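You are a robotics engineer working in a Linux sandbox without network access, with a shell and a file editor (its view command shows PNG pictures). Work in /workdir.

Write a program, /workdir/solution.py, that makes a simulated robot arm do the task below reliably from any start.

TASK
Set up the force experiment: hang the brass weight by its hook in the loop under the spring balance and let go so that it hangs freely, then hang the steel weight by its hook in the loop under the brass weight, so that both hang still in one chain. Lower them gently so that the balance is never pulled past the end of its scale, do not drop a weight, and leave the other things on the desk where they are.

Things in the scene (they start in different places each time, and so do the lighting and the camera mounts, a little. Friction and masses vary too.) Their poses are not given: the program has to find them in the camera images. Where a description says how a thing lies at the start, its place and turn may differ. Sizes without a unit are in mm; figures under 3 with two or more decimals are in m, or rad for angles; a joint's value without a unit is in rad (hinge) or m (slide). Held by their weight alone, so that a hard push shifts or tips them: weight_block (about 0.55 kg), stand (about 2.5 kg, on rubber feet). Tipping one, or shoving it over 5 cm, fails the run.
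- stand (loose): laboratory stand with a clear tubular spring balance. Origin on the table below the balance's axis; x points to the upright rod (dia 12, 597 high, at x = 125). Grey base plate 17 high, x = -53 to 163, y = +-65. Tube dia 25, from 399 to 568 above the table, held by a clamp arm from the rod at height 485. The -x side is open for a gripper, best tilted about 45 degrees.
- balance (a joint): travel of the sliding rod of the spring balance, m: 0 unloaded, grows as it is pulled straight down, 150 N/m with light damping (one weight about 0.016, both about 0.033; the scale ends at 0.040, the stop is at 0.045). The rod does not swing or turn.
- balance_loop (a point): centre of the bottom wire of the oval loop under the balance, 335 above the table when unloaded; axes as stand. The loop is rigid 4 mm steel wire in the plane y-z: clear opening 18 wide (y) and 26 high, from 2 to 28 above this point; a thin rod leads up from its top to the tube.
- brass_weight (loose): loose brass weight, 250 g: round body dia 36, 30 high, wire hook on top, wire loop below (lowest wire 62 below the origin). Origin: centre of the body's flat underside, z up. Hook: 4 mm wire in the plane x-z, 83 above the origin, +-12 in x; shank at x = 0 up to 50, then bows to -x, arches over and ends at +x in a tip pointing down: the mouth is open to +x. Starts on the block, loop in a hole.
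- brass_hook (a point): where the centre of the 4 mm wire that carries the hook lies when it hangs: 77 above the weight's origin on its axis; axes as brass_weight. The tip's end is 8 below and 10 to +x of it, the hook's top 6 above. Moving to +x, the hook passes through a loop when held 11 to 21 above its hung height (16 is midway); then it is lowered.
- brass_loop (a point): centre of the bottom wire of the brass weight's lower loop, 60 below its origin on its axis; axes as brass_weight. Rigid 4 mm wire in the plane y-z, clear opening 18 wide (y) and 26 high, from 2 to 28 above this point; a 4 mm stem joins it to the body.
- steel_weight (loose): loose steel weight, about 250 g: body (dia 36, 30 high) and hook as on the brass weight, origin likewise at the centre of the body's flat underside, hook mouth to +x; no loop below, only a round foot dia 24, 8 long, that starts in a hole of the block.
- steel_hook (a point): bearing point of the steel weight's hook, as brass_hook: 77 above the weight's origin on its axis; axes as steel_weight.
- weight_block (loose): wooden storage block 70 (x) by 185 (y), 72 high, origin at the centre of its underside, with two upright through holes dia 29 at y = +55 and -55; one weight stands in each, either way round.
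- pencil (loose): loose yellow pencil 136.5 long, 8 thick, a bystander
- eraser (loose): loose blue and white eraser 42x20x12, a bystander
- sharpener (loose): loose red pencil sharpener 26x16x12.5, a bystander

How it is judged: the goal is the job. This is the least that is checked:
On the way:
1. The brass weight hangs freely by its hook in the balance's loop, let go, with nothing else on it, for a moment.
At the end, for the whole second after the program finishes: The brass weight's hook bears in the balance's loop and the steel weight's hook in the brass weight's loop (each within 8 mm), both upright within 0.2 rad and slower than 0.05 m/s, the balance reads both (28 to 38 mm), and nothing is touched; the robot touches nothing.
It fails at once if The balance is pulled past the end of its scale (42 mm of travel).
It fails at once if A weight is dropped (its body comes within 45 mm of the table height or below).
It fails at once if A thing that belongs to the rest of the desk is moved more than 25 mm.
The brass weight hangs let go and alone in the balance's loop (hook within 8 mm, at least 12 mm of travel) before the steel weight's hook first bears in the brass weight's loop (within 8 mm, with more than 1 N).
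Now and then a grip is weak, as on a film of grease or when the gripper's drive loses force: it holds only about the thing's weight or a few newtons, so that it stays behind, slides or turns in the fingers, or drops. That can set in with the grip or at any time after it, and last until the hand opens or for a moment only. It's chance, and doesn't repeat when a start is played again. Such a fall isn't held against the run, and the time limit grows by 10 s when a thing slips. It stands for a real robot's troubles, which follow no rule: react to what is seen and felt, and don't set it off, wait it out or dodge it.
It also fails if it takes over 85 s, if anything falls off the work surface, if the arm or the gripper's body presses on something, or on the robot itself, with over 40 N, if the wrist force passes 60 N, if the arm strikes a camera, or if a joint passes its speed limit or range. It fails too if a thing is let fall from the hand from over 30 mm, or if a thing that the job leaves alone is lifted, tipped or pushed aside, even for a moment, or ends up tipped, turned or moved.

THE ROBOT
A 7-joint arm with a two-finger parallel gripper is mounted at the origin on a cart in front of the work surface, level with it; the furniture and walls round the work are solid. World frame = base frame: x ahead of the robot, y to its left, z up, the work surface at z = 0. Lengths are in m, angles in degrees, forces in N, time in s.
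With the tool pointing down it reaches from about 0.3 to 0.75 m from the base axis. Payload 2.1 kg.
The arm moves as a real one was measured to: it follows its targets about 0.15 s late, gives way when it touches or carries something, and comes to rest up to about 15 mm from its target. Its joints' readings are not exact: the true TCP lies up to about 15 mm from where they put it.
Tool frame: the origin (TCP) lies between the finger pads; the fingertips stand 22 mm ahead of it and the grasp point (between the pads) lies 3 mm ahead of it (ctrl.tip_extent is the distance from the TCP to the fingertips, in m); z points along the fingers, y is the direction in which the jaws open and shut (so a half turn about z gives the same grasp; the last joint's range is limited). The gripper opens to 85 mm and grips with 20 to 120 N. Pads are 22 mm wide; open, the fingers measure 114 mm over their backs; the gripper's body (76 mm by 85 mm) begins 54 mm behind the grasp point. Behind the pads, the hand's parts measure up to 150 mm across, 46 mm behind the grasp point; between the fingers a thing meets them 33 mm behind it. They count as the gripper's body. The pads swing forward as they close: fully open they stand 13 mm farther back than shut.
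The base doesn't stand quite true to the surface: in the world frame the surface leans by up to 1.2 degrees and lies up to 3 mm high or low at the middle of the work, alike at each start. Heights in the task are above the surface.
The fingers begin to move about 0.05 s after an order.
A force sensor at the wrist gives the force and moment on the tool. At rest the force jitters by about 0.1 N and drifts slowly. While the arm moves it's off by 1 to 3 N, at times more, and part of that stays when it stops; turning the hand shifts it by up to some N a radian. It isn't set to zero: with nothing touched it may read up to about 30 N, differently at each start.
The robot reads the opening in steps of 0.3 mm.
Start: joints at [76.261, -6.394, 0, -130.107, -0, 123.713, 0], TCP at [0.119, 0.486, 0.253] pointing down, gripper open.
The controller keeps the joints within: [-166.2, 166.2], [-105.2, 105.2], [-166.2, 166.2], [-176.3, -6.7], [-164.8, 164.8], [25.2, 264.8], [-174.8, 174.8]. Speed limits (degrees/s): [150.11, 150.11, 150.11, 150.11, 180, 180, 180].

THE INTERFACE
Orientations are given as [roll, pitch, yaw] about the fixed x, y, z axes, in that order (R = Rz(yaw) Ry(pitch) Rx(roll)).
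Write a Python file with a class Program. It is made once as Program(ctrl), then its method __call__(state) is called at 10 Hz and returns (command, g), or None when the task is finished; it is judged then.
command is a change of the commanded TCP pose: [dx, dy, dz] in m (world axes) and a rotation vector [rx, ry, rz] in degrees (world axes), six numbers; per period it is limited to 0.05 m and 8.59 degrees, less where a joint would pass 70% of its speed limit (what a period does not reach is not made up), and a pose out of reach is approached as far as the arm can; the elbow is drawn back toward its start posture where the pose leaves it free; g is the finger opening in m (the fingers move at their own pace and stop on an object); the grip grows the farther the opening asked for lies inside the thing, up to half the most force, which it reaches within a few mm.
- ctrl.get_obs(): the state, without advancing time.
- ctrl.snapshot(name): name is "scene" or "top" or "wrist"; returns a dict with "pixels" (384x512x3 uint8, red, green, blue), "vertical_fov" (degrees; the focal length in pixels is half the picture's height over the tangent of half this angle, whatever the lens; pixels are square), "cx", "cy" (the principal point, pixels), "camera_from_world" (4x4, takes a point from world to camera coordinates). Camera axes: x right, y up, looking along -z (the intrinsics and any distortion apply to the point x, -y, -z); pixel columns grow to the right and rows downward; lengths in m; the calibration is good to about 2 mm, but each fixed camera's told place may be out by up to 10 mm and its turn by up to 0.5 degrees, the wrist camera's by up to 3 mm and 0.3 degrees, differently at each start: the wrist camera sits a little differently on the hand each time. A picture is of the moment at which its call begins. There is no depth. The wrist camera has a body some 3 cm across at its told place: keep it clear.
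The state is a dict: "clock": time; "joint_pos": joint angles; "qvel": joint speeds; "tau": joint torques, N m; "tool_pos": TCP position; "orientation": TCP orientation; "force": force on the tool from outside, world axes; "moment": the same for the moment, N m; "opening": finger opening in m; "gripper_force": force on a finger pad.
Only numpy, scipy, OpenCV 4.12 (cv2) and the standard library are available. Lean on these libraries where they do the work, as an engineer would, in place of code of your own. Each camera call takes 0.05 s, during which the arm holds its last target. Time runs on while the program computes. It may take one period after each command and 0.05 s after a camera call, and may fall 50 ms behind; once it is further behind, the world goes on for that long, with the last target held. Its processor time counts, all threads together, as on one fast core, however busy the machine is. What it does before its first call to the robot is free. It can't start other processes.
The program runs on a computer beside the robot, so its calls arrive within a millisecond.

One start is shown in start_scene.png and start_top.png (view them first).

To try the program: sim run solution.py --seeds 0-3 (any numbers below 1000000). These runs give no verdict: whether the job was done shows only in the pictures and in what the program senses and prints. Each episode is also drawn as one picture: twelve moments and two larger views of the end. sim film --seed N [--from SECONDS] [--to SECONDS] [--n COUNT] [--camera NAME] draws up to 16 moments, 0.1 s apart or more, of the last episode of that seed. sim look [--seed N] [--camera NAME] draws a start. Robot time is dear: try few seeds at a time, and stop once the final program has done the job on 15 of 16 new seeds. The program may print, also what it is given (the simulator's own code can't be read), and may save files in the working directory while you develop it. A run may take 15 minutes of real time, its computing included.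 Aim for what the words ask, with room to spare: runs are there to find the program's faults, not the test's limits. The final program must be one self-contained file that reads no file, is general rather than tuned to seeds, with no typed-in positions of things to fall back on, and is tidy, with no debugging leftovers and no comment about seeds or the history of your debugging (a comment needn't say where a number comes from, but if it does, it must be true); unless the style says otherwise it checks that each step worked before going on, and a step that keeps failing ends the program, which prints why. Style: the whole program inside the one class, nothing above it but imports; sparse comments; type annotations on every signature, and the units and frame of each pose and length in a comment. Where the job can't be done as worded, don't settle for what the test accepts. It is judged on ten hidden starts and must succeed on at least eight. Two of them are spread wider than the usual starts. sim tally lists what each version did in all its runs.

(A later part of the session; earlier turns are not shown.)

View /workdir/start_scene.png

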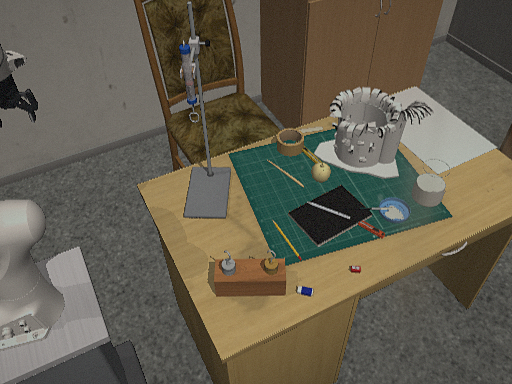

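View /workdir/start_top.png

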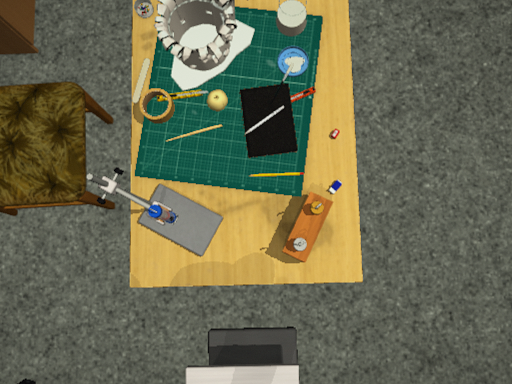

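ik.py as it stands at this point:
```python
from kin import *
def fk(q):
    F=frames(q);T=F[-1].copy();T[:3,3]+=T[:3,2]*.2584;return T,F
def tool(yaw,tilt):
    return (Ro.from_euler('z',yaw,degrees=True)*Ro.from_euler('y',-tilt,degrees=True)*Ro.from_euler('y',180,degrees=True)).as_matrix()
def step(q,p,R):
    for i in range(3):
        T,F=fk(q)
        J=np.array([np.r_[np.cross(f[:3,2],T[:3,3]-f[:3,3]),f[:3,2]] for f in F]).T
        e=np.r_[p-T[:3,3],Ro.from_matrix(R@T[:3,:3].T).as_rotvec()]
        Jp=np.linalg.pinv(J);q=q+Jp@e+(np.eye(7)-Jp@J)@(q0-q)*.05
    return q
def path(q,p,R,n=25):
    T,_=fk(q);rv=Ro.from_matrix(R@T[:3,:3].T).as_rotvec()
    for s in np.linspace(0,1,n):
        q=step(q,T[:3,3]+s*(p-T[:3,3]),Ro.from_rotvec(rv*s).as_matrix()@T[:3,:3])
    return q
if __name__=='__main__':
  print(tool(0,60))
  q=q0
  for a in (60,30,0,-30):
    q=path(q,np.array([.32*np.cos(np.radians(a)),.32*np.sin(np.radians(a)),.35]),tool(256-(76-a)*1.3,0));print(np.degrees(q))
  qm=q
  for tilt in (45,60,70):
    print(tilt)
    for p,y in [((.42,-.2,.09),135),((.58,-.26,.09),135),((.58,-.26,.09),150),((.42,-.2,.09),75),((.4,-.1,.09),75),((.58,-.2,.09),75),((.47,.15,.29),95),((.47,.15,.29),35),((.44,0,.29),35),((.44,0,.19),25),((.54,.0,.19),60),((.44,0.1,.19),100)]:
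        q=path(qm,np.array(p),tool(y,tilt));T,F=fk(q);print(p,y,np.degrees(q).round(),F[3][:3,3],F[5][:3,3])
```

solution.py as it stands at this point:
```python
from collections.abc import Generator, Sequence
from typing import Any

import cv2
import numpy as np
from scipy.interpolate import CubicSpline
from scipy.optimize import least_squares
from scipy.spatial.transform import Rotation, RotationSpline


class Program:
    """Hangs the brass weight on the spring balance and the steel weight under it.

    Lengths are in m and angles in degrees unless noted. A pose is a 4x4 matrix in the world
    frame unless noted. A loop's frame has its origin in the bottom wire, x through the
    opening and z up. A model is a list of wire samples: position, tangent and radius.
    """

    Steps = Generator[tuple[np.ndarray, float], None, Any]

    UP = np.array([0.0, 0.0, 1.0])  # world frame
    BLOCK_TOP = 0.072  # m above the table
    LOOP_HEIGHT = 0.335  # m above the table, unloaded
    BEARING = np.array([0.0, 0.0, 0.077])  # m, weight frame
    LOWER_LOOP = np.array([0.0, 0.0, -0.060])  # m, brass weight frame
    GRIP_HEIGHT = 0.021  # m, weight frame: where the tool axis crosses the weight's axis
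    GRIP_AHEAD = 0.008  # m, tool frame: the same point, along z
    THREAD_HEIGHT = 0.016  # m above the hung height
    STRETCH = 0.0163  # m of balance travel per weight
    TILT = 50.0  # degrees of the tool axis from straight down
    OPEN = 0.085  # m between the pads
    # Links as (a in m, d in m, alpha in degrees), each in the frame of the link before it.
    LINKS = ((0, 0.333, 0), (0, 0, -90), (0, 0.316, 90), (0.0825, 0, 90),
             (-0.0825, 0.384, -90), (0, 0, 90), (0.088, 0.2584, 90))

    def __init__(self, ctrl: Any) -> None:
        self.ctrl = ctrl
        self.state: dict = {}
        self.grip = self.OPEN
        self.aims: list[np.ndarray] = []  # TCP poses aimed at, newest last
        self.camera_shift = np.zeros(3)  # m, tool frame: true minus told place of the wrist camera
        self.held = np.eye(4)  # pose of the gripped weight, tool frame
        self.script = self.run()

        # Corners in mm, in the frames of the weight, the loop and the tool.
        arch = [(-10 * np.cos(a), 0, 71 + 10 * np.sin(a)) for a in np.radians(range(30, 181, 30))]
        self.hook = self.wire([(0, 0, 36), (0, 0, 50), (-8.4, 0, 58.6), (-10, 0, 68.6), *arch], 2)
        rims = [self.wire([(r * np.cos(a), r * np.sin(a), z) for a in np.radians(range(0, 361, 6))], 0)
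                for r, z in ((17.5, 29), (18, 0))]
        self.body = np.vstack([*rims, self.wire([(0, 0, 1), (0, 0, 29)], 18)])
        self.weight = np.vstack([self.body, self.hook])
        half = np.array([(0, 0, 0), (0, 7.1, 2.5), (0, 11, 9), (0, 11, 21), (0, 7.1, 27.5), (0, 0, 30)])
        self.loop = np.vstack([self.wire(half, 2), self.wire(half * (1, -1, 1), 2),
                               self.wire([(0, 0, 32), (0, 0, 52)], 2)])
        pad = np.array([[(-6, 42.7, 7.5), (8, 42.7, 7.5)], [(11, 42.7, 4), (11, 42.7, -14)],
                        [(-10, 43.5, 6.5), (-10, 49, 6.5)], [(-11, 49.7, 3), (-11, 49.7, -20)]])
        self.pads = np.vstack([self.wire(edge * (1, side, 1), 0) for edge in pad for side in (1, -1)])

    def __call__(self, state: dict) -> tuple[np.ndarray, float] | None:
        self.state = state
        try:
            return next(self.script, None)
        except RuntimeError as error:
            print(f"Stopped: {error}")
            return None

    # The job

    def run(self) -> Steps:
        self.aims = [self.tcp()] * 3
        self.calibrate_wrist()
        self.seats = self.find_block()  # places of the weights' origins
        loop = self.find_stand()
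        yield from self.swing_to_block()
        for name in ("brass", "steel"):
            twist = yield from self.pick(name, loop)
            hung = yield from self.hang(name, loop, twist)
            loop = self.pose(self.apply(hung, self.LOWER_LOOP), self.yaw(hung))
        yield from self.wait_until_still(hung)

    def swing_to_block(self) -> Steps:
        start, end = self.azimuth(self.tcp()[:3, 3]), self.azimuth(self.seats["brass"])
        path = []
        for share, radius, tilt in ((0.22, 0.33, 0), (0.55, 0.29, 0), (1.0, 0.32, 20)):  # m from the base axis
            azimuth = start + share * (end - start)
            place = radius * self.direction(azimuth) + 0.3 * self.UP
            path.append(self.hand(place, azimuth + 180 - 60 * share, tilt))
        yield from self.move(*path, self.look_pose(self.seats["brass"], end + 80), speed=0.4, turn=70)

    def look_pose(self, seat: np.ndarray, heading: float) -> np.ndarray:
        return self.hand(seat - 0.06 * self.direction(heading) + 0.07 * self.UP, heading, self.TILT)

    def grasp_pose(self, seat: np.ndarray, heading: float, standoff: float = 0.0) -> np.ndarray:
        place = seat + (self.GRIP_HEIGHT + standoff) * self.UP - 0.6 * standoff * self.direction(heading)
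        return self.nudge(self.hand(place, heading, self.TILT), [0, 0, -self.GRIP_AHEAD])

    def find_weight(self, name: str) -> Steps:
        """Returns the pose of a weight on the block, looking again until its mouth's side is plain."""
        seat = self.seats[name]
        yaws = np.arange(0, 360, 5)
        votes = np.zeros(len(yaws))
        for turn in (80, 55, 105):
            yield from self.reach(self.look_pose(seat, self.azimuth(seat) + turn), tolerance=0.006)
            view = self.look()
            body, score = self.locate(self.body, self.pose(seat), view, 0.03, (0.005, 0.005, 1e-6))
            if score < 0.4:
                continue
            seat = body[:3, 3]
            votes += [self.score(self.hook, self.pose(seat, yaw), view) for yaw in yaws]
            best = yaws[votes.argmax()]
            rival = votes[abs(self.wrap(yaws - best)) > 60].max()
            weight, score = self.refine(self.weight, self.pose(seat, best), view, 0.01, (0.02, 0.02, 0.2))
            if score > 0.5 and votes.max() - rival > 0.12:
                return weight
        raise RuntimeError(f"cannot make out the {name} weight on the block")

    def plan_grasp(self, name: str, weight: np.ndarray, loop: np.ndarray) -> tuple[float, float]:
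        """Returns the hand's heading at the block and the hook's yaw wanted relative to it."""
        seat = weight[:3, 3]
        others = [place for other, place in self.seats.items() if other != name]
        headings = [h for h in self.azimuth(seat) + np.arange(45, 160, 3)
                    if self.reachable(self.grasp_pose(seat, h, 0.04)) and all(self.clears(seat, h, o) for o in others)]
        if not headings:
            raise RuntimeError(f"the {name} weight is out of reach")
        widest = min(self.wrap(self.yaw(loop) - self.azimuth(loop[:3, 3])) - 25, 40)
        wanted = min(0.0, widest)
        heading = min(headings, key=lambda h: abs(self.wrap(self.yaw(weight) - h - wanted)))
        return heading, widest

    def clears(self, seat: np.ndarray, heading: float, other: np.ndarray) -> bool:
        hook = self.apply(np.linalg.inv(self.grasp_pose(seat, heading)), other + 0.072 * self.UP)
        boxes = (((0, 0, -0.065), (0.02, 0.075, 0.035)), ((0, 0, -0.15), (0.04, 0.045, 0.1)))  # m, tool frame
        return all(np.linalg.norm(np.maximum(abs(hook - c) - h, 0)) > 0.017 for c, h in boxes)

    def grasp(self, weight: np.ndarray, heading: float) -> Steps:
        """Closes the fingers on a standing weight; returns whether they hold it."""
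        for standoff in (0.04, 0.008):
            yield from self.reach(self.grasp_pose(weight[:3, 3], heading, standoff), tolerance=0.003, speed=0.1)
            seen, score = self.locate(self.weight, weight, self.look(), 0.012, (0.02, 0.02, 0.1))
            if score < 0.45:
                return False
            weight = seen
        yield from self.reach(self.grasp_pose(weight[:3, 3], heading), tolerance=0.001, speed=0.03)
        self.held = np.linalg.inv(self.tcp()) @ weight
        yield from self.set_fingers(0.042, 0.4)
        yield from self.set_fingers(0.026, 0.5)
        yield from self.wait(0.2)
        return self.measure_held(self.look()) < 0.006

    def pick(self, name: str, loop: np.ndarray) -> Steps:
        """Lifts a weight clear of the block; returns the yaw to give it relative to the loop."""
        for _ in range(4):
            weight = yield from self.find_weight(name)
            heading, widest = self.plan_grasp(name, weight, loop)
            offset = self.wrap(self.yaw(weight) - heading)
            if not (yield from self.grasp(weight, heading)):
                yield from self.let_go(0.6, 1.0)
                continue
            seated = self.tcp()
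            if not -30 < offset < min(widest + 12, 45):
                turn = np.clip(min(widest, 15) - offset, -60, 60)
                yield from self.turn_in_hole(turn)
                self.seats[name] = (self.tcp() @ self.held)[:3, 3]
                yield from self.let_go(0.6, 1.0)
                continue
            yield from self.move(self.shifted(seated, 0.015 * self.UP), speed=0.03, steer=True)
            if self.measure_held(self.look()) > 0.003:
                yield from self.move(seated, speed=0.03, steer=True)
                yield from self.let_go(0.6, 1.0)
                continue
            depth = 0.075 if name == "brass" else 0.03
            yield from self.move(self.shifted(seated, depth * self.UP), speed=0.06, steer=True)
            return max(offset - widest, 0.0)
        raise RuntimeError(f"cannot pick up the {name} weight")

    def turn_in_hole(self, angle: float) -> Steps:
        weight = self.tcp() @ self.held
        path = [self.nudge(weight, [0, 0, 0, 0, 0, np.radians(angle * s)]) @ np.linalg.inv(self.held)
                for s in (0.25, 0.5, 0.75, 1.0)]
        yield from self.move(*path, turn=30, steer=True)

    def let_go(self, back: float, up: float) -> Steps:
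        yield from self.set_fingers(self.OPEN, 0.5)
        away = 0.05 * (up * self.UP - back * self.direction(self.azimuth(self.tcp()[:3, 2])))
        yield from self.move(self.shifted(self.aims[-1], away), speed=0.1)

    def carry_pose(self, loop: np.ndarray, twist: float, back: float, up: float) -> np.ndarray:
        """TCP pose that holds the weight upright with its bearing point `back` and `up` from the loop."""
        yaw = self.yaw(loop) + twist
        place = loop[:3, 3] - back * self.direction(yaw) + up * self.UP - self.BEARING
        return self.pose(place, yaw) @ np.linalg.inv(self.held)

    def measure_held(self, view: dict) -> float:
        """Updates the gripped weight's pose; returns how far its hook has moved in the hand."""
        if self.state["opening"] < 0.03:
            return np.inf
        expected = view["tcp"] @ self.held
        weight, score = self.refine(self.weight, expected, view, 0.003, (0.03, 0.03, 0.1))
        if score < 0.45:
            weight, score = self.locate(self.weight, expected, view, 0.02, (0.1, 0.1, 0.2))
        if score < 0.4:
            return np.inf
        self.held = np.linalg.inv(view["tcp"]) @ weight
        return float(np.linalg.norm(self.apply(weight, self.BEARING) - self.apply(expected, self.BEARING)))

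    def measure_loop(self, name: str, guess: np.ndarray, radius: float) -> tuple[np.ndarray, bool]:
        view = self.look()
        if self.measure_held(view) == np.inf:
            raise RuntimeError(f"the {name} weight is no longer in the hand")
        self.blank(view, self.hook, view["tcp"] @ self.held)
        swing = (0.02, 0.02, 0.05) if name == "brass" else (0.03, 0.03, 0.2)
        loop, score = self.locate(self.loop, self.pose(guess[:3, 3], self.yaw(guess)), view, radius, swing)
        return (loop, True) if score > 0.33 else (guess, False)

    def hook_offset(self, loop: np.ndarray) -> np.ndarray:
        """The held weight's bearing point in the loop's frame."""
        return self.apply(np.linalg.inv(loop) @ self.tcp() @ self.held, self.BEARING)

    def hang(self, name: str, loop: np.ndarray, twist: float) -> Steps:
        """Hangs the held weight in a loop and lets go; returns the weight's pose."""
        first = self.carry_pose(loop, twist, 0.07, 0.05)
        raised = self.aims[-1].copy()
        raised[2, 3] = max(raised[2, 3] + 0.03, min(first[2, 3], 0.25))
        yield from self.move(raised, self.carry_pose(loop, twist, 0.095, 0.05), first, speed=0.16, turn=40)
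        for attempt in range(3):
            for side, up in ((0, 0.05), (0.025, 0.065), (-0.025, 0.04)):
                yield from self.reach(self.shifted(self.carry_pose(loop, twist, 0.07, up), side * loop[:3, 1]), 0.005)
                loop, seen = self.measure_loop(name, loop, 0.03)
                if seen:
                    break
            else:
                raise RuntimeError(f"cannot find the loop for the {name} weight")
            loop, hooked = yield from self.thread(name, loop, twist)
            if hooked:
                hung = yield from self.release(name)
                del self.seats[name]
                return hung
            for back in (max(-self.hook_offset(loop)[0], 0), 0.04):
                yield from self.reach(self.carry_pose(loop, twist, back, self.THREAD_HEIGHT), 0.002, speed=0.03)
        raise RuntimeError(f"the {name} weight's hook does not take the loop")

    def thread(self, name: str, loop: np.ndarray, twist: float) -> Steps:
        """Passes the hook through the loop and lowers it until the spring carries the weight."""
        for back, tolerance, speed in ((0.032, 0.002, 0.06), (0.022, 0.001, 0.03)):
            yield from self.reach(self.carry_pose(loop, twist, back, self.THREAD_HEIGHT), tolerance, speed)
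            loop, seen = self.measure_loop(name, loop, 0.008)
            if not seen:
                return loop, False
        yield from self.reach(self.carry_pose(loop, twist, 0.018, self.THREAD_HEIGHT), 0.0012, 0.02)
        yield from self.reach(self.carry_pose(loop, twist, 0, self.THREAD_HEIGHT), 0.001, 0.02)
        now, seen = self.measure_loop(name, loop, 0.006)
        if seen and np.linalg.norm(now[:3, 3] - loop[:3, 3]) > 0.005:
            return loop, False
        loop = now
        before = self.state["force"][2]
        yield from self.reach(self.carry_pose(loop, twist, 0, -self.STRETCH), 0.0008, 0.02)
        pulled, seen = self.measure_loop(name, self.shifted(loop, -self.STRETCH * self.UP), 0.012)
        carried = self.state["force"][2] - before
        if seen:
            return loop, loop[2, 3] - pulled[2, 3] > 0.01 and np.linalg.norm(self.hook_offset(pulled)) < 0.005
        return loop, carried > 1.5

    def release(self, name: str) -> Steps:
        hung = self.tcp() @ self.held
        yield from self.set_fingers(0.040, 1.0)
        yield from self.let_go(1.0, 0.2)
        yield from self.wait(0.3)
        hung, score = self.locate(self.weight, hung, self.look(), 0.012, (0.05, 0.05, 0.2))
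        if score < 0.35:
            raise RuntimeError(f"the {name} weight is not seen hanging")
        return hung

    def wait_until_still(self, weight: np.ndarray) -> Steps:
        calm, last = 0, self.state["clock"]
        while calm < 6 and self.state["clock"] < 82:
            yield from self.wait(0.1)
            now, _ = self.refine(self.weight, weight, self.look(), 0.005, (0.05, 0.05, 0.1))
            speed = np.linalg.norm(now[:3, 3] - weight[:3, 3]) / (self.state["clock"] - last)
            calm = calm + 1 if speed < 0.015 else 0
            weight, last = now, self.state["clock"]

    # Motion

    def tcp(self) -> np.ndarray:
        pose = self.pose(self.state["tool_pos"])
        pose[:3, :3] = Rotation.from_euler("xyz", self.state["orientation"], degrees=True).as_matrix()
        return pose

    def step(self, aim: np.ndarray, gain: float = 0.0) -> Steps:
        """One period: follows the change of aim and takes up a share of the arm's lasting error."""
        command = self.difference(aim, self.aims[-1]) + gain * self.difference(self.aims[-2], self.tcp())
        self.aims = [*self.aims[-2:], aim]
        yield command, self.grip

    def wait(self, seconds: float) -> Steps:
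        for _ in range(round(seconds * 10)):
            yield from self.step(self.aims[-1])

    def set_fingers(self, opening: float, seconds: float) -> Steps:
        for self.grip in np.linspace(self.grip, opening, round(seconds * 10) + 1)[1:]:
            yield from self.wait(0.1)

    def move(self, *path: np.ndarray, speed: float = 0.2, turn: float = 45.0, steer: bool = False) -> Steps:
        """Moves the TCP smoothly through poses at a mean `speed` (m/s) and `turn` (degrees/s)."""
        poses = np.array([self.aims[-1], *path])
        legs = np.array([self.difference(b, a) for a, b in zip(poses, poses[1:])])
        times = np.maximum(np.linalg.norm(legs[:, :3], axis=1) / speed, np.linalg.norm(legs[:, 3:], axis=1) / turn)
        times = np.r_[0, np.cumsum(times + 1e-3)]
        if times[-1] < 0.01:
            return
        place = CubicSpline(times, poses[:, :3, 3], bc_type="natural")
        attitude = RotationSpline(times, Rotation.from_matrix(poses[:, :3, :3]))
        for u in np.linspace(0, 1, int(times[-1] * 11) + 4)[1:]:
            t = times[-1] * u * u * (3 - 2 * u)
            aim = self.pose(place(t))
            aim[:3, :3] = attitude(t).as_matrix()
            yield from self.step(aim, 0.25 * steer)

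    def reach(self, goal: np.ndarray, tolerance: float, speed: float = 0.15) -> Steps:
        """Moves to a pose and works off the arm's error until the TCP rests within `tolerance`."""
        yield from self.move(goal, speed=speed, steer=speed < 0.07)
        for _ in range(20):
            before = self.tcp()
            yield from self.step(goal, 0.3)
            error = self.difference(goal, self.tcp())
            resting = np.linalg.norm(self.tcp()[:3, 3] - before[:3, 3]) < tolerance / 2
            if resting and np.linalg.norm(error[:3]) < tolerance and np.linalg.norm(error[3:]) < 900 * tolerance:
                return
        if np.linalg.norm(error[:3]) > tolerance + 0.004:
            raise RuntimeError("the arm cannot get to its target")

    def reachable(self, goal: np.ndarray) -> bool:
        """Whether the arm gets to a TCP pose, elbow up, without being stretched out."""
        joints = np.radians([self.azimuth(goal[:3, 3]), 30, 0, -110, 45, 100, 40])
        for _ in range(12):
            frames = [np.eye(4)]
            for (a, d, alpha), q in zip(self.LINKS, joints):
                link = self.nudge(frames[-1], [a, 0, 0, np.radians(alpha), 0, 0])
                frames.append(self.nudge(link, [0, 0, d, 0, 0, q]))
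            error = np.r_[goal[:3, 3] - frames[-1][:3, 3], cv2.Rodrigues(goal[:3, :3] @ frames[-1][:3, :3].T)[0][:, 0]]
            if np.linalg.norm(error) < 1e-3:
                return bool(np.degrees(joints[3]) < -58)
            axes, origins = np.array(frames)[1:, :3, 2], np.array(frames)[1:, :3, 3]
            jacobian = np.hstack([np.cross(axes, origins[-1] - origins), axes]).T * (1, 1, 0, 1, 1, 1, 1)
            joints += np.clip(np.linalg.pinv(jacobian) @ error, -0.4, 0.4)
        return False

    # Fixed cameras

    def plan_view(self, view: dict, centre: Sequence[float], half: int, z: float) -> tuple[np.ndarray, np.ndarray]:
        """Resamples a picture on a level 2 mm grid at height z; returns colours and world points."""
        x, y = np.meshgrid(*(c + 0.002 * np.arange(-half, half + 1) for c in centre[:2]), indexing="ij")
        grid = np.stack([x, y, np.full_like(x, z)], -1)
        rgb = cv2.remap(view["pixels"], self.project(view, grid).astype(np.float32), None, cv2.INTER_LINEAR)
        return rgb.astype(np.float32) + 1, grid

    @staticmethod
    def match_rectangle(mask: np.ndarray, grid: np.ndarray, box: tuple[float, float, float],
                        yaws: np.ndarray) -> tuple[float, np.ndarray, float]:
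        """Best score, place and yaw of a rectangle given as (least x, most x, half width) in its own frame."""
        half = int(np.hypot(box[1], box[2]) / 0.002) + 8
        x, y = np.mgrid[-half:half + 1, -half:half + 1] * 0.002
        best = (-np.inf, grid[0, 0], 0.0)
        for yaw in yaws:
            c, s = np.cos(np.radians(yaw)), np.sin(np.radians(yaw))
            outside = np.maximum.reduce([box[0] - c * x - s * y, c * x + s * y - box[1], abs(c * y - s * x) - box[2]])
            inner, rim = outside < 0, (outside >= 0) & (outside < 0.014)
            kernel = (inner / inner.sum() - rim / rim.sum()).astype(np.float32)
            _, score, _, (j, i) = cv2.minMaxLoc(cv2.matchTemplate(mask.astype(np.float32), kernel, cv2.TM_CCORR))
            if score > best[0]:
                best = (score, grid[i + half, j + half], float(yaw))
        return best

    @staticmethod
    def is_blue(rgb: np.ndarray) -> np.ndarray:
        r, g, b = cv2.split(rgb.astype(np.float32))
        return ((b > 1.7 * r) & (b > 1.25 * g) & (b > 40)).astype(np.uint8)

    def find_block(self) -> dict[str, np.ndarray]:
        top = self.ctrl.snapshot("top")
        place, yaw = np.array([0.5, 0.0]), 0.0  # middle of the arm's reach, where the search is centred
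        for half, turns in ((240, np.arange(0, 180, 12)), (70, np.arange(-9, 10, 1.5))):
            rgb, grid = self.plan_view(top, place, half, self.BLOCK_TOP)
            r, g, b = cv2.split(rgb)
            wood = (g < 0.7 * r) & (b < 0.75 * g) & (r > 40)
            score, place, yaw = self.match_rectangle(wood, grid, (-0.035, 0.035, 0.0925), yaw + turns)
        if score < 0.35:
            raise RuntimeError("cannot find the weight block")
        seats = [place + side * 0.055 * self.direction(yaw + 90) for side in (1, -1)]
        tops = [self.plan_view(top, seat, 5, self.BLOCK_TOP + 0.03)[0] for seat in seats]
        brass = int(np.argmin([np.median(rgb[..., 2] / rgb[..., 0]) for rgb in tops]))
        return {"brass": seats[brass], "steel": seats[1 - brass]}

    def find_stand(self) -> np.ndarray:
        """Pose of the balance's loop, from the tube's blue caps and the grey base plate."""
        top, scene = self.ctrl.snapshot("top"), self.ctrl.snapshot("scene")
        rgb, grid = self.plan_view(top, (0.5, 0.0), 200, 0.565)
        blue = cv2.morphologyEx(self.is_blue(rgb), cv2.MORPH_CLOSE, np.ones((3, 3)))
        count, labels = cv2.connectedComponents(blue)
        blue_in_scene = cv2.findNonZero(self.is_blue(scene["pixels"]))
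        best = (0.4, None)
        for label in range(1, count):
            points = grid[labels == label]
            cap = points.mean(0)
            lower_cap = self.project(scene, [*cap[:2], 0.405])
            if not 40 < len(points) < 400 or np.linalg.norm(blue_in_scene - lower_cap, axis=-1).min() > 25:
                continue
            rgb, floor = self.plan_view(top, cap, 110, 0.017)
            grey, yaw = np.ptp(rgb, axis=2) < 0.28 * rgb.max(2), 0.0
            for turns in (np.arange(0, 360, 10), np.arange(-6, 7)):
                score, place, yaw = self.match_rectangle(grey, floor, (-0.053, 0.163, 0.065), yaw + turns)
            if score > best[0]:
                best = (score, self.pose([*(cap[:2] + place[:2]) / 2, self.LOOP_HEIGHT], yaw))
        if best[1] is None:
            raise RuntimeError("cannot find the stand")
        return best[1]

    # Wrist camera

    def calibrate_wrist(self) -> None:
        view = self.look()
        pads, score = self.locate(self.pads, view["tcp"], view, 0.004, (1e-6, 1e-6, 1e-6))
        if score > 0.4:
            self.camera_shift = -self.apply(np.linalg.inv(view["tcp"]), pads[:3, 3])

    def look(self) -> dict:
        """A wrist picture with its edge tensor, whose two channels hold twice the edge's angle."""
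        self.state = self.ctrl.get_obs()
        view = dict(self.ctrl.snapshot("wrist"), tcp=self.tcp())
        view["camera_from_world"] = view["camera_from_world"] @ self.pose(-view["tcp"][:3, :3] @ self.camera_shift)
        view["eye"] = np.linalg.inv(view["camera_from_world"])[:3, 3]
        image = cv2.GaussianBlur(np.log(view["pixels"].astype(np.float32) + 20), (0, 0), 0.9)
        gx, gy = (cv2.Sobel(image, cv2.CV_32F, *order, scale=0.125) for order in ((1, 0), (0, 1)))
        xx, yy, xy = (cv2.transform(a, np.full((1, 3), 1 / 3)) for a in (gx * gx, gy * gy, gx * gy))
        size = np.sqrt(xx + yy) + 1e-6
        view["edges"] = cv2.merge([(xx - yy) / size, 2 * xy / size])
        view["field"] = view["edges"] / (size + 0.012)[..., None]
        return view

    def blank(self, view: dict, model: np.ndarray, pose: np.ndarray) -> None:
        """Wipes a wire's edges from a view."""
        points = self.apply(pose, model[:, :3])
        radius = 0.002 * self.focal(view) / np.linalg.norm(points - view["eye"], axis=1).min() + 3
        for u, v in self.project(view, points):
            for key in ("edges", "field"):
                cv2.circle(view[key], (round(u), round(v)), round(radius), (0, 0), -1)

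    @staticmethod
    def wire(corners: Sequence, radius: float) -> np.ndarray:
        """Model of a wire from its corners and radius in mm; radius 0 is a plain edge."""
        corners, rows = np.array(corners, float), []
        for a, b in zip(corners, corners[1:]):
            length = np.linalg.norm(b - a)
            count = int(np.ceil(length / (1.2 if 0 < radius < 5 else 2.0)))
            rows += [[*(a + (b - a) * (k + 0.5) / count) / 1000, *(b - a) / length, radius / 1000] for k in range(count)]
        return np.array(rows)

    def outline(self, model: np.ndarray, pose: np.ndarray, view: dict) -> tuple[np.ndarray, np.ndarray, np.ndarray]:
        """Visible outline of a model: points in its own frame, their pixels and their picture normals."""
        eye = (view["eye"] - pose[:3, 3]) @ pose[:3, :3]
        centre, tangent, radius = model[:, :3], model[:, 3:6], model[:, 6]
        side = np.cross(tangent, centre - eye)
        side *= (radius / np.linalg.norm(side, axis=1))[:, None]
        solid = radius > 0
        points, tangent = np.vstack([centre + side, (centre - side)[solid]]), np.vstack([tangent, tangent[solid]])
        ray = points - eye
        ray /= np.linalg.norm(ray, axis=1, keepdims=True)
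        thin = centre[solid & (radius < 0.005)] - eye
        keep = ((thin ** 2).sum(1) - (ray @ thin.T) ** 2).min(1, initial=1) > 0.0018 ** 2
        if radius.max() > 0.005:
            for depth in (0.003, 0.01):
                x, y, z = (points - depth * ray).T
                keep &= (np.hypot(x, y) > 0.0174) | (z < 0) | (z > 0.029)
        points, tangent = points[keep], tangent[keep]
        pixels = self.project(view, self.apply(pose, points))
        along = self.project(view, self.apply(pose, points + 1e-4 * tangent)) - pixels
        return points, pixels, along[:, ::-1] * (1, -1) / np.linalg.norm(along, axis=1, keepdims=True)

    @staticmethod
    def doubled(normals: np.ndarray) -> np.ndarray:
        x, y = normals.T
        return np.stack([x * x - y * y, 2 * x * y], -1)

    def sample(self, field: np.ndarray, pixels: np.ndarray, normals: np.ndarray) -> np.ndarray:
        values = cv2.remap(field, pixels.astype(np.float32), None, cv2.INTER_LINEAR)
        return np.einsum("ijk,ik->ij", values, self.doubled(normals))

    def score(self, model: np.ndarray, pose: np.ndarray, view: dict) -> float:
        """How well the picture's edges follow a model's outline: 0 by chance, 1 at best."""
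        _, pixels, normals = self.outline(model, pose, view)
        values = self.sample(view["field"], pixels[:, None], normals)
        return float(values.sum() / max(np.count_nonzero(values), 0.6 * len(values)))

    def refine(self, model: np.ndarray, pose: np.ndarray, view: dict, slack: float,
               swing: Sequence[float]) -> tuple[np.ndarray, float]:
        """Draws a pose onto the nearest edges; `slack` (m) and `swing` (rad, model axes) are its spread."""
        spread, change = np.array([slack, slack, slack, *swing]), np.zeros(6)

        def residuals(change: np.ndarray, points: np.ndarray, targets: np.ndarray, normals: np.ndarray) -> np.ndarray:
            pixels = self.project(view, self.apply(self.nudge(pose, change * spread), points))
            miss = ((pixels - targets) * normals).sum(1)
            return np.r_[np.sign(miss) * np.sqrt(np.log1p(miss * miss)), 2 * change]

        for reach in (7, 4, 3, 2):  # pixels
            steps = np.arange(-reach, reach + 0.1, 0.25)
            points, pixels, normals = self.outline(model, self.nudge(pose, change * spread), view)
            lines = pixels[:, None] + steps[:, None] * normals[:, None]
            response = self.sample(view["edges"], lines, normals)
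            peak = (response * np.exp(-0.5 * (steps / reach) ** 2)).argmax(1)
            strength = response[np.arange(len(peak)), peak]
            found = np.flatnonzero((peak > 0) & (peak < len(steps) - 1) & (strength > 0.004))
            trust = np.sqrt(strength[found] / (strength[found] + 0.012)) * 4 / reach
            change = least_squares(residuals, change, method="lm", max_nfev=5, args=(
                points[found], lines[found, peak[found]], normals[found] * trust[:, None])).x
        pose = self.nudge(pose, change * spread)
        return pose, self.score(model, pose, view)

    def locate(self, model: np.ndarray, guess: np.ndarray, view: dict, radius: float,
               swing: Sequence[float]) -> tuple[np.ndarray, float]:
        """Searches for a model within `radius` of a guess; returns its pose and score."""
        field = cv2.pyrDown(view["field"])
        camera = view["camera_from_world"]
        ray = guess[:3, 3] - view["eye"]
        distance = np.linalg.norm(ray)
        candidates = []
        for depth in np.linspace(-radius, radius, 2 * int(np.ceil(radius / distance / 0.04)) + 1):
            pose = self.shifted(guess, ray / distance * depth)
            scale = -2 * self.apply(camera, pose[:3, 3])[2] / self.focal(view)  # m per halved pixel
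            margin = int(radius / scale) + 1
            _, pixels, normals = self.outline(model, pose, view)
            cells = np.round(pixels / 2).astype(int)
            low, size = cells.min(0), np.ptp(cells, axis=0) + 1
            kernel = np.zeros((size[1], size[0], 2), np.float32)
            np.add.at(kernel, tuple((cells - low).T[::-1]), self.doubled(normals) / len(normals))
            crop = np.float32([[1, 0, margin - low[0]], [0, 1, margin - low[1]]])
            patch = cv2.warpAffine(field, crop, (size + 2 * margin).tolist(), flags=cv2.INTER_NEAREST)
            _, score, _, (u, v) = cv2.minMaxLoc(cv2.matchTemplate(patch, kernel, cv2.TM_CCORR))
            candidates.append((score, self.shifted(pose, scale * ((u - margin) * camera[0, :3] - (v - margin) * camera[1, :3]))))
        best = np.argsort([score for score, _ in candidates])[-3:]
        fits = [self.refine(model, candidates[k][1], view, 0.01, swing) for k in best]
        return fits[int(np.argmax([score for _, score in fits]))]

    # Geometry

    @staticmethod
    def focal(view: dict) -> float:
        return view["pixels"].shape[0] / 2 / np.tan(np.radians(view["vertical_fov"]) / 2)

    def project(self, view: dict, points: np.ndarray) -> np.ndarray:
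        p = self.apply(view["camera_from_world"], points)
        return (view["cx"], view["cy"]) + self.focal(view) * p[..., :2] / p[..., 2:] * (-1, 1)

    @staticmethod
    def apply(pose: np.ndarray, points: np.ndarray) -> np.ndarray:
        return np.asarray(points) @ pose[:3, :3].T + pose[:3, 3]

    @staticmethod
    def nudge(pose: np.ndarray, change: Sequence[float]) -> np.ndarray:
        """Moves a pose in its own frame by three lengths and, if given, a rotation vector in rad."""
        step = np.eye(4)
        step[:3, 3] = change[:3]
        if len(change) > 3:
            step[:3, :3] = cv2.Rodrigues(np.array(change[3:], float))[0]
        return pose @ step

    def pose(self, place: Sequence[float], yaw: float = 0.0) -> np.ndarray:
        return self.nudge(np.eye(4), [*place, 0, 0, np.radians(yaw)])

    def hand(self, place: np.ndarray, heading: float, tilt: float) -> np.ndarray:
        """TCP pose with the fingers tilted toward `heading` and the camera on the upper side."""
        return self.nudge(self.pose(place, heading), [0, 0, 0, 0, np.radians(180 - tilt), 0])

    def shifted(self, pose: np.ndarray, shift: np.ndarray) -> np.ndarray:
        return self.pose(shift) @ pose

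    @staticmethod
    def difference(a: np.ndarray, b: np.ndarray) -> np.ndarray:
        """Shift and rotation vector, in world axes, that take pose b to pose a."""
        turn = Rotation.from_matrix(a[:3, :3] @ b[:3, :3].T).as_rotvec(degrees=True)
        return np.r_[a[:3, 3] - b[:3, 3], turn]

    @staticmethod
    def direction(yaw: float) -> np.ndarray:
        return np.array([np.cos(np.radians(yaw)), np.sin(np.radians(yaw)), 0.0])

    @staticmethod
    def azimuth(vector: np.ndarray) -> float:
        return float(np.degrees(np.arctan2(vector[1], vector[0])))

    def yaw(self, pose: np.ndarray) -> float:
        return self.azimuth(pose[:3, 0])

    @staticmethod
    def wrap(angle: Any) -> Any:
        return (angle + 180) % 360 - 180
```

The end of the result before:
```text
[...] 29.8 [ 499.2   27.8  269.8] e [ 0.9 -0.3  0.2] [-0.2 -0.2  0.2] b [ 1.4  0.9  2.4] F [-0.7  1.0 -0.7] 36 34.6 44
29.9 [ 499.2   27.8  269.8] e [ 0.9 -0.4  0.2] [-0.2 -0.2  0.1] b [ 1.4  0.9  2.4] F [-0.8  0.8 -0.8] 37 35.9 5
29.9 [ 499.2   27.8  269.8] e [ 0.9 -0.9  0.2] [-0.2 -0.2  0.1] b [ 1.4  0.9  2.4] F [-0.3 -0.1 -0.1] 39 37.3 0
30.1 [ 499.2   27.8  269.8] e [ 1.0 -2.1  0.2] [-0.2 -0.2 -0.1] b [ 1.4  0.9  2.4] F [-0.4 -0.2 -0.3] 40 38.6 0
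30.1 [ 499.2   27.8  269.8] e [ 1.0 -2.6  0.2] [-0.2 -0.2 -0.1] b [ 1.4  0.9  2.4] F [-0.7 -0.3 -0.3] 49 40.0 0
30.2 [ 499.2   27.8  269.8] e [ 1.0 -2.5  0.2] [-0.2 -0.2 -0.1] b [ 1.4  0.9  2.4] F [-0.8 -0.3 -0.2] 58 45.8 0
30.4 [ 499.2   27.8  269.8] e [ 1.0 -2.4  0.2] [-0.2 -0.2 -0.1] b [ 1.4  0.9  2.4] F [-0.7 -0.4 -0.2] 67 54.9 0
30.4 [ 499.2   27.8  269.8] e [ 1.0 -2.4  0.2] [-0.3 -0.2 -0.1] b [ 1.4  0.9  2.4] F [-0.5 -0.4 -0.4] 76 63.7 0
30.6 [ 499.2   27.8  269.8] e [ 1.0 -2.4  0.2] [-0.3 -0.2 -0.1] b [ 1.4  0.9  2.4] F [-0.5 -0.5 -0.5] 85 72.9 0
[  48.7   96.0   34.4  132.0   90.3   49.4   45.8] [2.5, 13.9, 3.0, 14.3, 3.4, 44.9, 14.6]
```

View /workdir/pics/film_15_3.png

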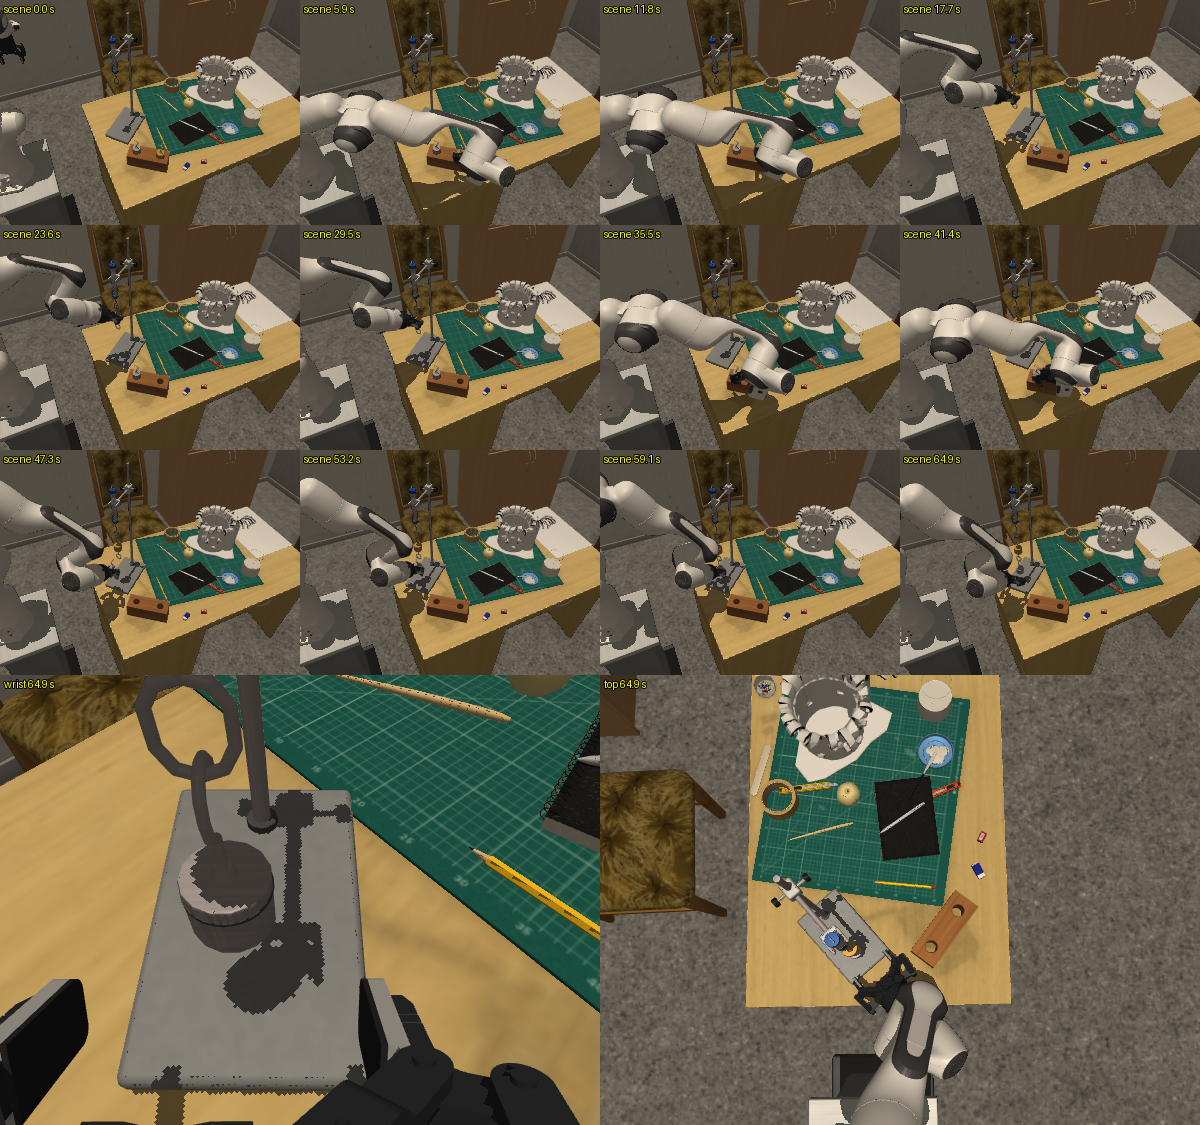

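```bash
cd /workdir; cat > idn.py <<'E'
import pickle,sys,numpy as np
from ik import *
L,V=pickle.load(open(f'd/r{sys.argv[1]}.pkl','rb'))
p=L[0][0]['tool_pos'].copy();R=Ro.from_euler('xyz',L[0][0]['orientation'],degrees=True)
rows=[]
for st,aim,g,r in L[:-1]:
    q=np.radians(st['joint_pos']);T,F=fk(q)
    J=np.array([np.r_[np.cross(f[:3,2],T[:3,3]-f[:3,3]),f[:3,2]] for f in F]).T
    e=np.r_[p-T[:3,3],(R*Ro.from_matrix(T[:3,:3]).inv()).as_rotvec()]
    rows.append((st['clock'],J,e,np.radians(st['qvel']),st['gripper_force']>30,q))
    p=p+r[0][:3];R=Ro.from_rotvec(r[0][3:],degrees=True)*R
W=np.array([1,1,1,.15,.15,.15])
for v0 in (.005,.01,.02):
  A=[];b=[]
  for t,J,e,v,h,q in rows:
    if not .02<abs(v).max()<.5: continue
    load=J.T@np.array([0,0,2.45*h,0,0,0])
    A.append(W[:,None]*np.hstack([J*np.tanh(v/v0),J*v,J*load,J*0+J]));b.append(W*e)
  A=np.vstack(A);b=np.concatenate(b)
  from scipy.optimize import least_squares
  x=least_squares(lambda x:np.r_[A@x-b,x[14:]*.3],np.zeros(28),loss='soft_l1',f_scale=.001).x
  print(v0,np.median(abs(A@x-b))*1000,np.median(abs(b))*1000);print(np.degrees(x[:7]),x[7:14],np.degrees(x[14:21]),np.degrees(x[21:]),sep='\n')
E
python3 idn.py 3806484
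```

```text
0.005 1.3145044231872038 5.519056811773582
[ 0.053  0.225 -0.074  0.175  0.366  0.751  1.082]
[0.151 0.167 0.162 0.174 0.194 0.182 0.18 ]
[-0.    -0.152 -0.149  0.627  0.457  1.315  0.   ]
[ 0.281 -0.386 -0.713 -0.411  1.269 -0.887  4.572]
0.01 1.3111904210005023 5.519056811773582
[ 0.045  0.238 -0.082  0.184  0.402  0.794  1.178]
[0.152 0.165 0.162 0.173 0.19  0.178 0.17 ]
[ 0.    -0.152 -0.145  0.627  0.387  1.229  0.   ]
[ 0.269 -0.38  -0.701 -0.405  1.262 -0.898  4.593]
0.02 1.3102769071080467 5.519056811773582
[ 0.034  0.231 -0.094  0.196  0.467  0.881  1.295]
[0.153 0.166 0.165 0.172 0.184 0.171 0.161]
[-0.    -0.151 -0.18   0.624  0.418  1.164  0.   ]
[ 0.249 -0.379 -0.686 -0.398  1.237 -0.901  4.632]
```

```bash
cd /workdir; python3 - <<'E'
s=open('idn.py').read()
s=s[:s.index('for v0 in')]+'''
from scipy.optimize import least_squares
S=[(4.5,12.5),(15.2,32),(34,43.3),(46.3,63)]
for v0 in (.003,.006,.012):
  A=[];b=[]
  for t,J,e,v,h,q in rows:
    k=[i for i,(a,c) in enumerate(S) if a<t<c]
    if not k or not .015<abs(v).max()<.5: continue
    load=J.T@np.array([0,0,2.45*h,0,0,0]);O=np.zeros((6,24));O[:,k[0]*6:k[0]*6+6]=np.eye(6)
    w=np.exp(-0*t)
    A.append(W[:,None]*np.hstack([J*np.tanh(v/v0),J*v,J*load,O]));b.append(W*e)
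  A=np.vstack(A);b=np.concatenate(b)
  x=least_squares(lambda x:np.r_[A@x-b,x[14:21]*.1],np.zeros(45),loss='soft_l1',f_scale=.001).x
  print(v0,np.median(abs(A@x-b))*1000,np.median(abs(b))*1000);print(np.degrees(x[:7]),x[7:14],np.degrees(x[14:21]),x[21:]*1000,sep='\\n')
'''
open('idn.py','w').write(s)
E
python3 idn.py 3806484
```

```text
0.003 1.0134000179299312 5.080600377930856
[ 0.015  0.257 -0.087  0.197  0.425  0.561  0.944]
[0.152 0.176 0.141 0.195 0.191 0.191 0.187]
[-0.    -0.138 -0.448  0.24   0.357  2.749  0.   ]
[ -1.551   4.703   4.642  17.057  64.167 -65.742   0.255   1.505   4.639  86.283   0.714 -62.237  -0.383   2.01    2.746 -14.318  64.429 -62.975   2.149
  -2.63    3.608  58.674  19.456 -74.657]
0.006 0.9930589815214438 5.080600377930856
[ 0.014  0.282 -0.098  0.216  0.464  0.622  1.119]
[0.151 0.171 0.141 0.191 0.183 0.183 0.157]
[-0.    -0.134 -0.399  0.238  0.196  2.648  0.   ]
[ -1.451   4.709   4.545  17.514  64.074 -65.638   0.243   1.605   4.62   86.694   0.831 -62.125  -0.42    2.01    2.819 -14.006  64.165 -62.725   2.178
  -2.532   3.615  59.271  19.463 -74.737]
0.012 1.0109874388661098 5.080600377930856
[ 0.002  0.294 -0.122  0.235  0.488  0.679  1.246]
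[0.154 0.17  0.147 0.188 0.179 0.178 0.137]
[-0.    -0.143 -0.369  0.247  0.113  2.562 -0.   ]
[ -1.446   4.529   4.537  17.312  64.653 -65.755   0.168   1.664   4.593  86.955   0.914 -62.15   -0.505   1.892   2.873 -14.079  64.431 -62.942   2.196
  -2.461   3.673  59.655  19.393 -74.962]
```

```bash
cd /workdir; python3 - <<'E'
s=open('solution.py').read()
def R(a,b):
    global s
    assert s.count(a)==1,a
    s=s.replace(a,b)
def between(a,b,new):
    global s
    i=s.index(a);j=s.index(b,i);s=s[:i]+new+s[j:]
R("""
    def __init__""","""    STICTION = np.radians([0.12, 0.22, 0.12, 0.18, 0.35, 0.5, 0.8])  # lead that a joint needs to move

    def __init__""")
R("        self.camera_shift = np.zeros(3)","        self.lead = np.zeros(7)  # rad, per joint\n        self.camera_shift = np.zeros(3)")
between("    def step(","    def wait(",'''    def kinematics(self, joints: np.ndarray) -> tuple[np.ndarray, np.ndarray]:
        """TCP pose and Jacobian (m and degrees in world axes, per rad) at joint angles in rad."""
        frames = [np.eye(4)]
        for (a, d, alpha), angle in zip(self.LINKS, joints):
            link = self.nudge(frames[-1], [a, 0, 0, np.radians(alpha), 0, 0])
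            frames.append(self.nudge(link, [0, 0, d, 0, 0, angle]))
        axes, origins = np.array(frames)[1:, :3, 2], np.array(frames)[1:, :3, 3]
        return frames[-1], np.hstack([np.cross(axes, origins[-1] - origins), np.degrees(axes)]).T

    def jacobian(self) -> np.ndarray:
        return self.kinematics(np.radians(self.state["joint_pos"]))[1]

    def step(self, aim: np.ndarray, gain: float = 0.0) -> Steps:
        """One period: follows the change of aim, takes up a share of the error and leads the joints' friction."""
        drive = self.difference(aim, self.aims[-1]) + gain * self.difference(self.aims[-2], self.tcp())
        jacobian = self.jacobian()
        lead = np.clip(self.lead + 3 * np.linalg.pinv(jacobian) @ drive, -self.STICTION, self.STICTION)
        command = drive + jacobian @ (lead - self.lead)
        self.aims, self.lead = [self.aims[-1], aim], lead
        yield command, self.grip

''')
R("[self.tcp()] * 3","[self.tcp()] * 2")
between("        for u in np.linspace(0, 1, int(times","    def reach(",'''
        def aim_at(u: float) -> np.ndarray:
            t = times[-1] * u * u * (3 - 2 * u)
            aim = self.pose(place(t))
            aim[:3, :3] = attitude(t).as_matrix()
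            return aim

        done, stride = 0.0, 1 / int(times[-1] * 10 + 3)
        while done < 1 - 1e-9:
            change = self.difference(aim_at(min(done + stride, 1)), self.aims[-1])
            fastest = max(np.degrees(abs(np.linalg.pinv(self.jacobian()) @ change).max()), np.linalg.norm(change[3:]))
            done = min(done + stride / max(fastest / 7.5, 1), 1)  # at most 7.5 degrees a period
            yield from self.step(aim_at(done), 0.25 * steer)

''')
R("for _ in range(20):\n            before","for _ in range(15):\n            before")
R("< tolerance / 2","< tolerance * 0.6")
between("            frames = [np.eye(4)]\n            for (a, d, alpha), q","        return False\n\n    # Fixed",'''            tcp, jacobian = self.kinematics(joints)
            error = self.difference(goal, tcp)
            if np.linalg.norm(error[:3]) < 1e-3 and np.linalg.norm(error[3:]) < 0.1:
                return bool(np.degrees(joints[3]) < -58)
            joints += np.clip(np.linalg.pinv(jacobian * (1, 1, 0, 1, 1, 1, 1)) @ error, -0.4, 0.4)
''')
between("        for standoff in (0.04, 0.008)","        self.held = np.linalg.inv(self.tcp()) @ weight",'''        for standoff, tolerance, speed in ((0.035, 0.005, 0.12), (0.0, 0.002, 0.05)):
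            yield from self.reach(self.grasp_pose(weight[:3, 3], heading, standoff), tolerance, speed)
            weight, score = self.locate(self.weight, weight, self.look(), 0.012, (0.02, 0.02, 0.1))
            if score < 0.45:
                return False
        goal = self.grasp_pose(weight[:3, 3], heading)
        if np.linalg.norm(goal[:3, 3] - self.state["tool_pos"]) > 0.002:
            yield from self.reach(goal, 0.0015, 0.03)
''')
R("self.set_fingers(0.026, 0.5)","self.set_fingers(0.026, 0.4)")
between("        for back, tolerance, speed in ((0.032","        now, seen",'''        yield from self.reach(self.carry_pose(loop, twist, 0.026, self.THREAD_HEIGHT), 0.003, 0.06)
        loop, seen = self.measure_loop(name, loop, 0.008)
        if not seen:
            return loop, False
        yield from self.reach(self.carry_pose(loop, twist, 0.018, self.THREAD_HEIGHT), 0.002, 0.025)
        yield from self.reach(self.carry_pose(loop, twist, 0, self.THREAD_HEIGHT), 0.002, 0.02)
''')
R("-self.STRETCH), 0.0008, 0.02)","-self.STRETCH), 0.0012, 0.02)")
R("        yield from self.set_fingers(0.040, 1.0)","        yield from self.set_fingers(0.034, 0.1)\n        yield from self.set_fingers(0.040, 0.7)")
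open('solution.py','w').write(s)
E
cat > go.sh <<'E'
#!/bin/bash
sim run ${2:-dev.py} --seeds $1 2>&1 | tee -a runs.log | grep -v -e '^  printed' | sed 's/(forces.*limit)//'
E
chmod +x go.sh; time ./go.sh 0-2
```

```text
seed 0: ran (48.99 s, 0.19 s of it while the program computed)
  peaks : {'wrist_N': 3.4, 'joint_speed': 0.63}
    log 4011621
seed 1: ran (21.99 s, 0.14 s of it while the program computed)
  peaks : {'wrist_N': 3.37, 'joint_speed': 0.51}
    log 4011827
    Stopped: the arm cannot get to its target
seed 2: ran (50.72 s, 0.22 s of it while the program computed)
  peaks : {'wrist_N': 3.3, 'joint_speed': 0.62}
    log 4011596
seed 0 drawn, picture: /workdir/pics/film_18_0.png
seed 1 drawn, picture: /workdir/pics/film_18_1.png
seed 2 drawn, picture: /workdir/pics/film_18_2.png
3 run

real	1m3.430s
user	0m0.033s
sys	0m0.011s
```

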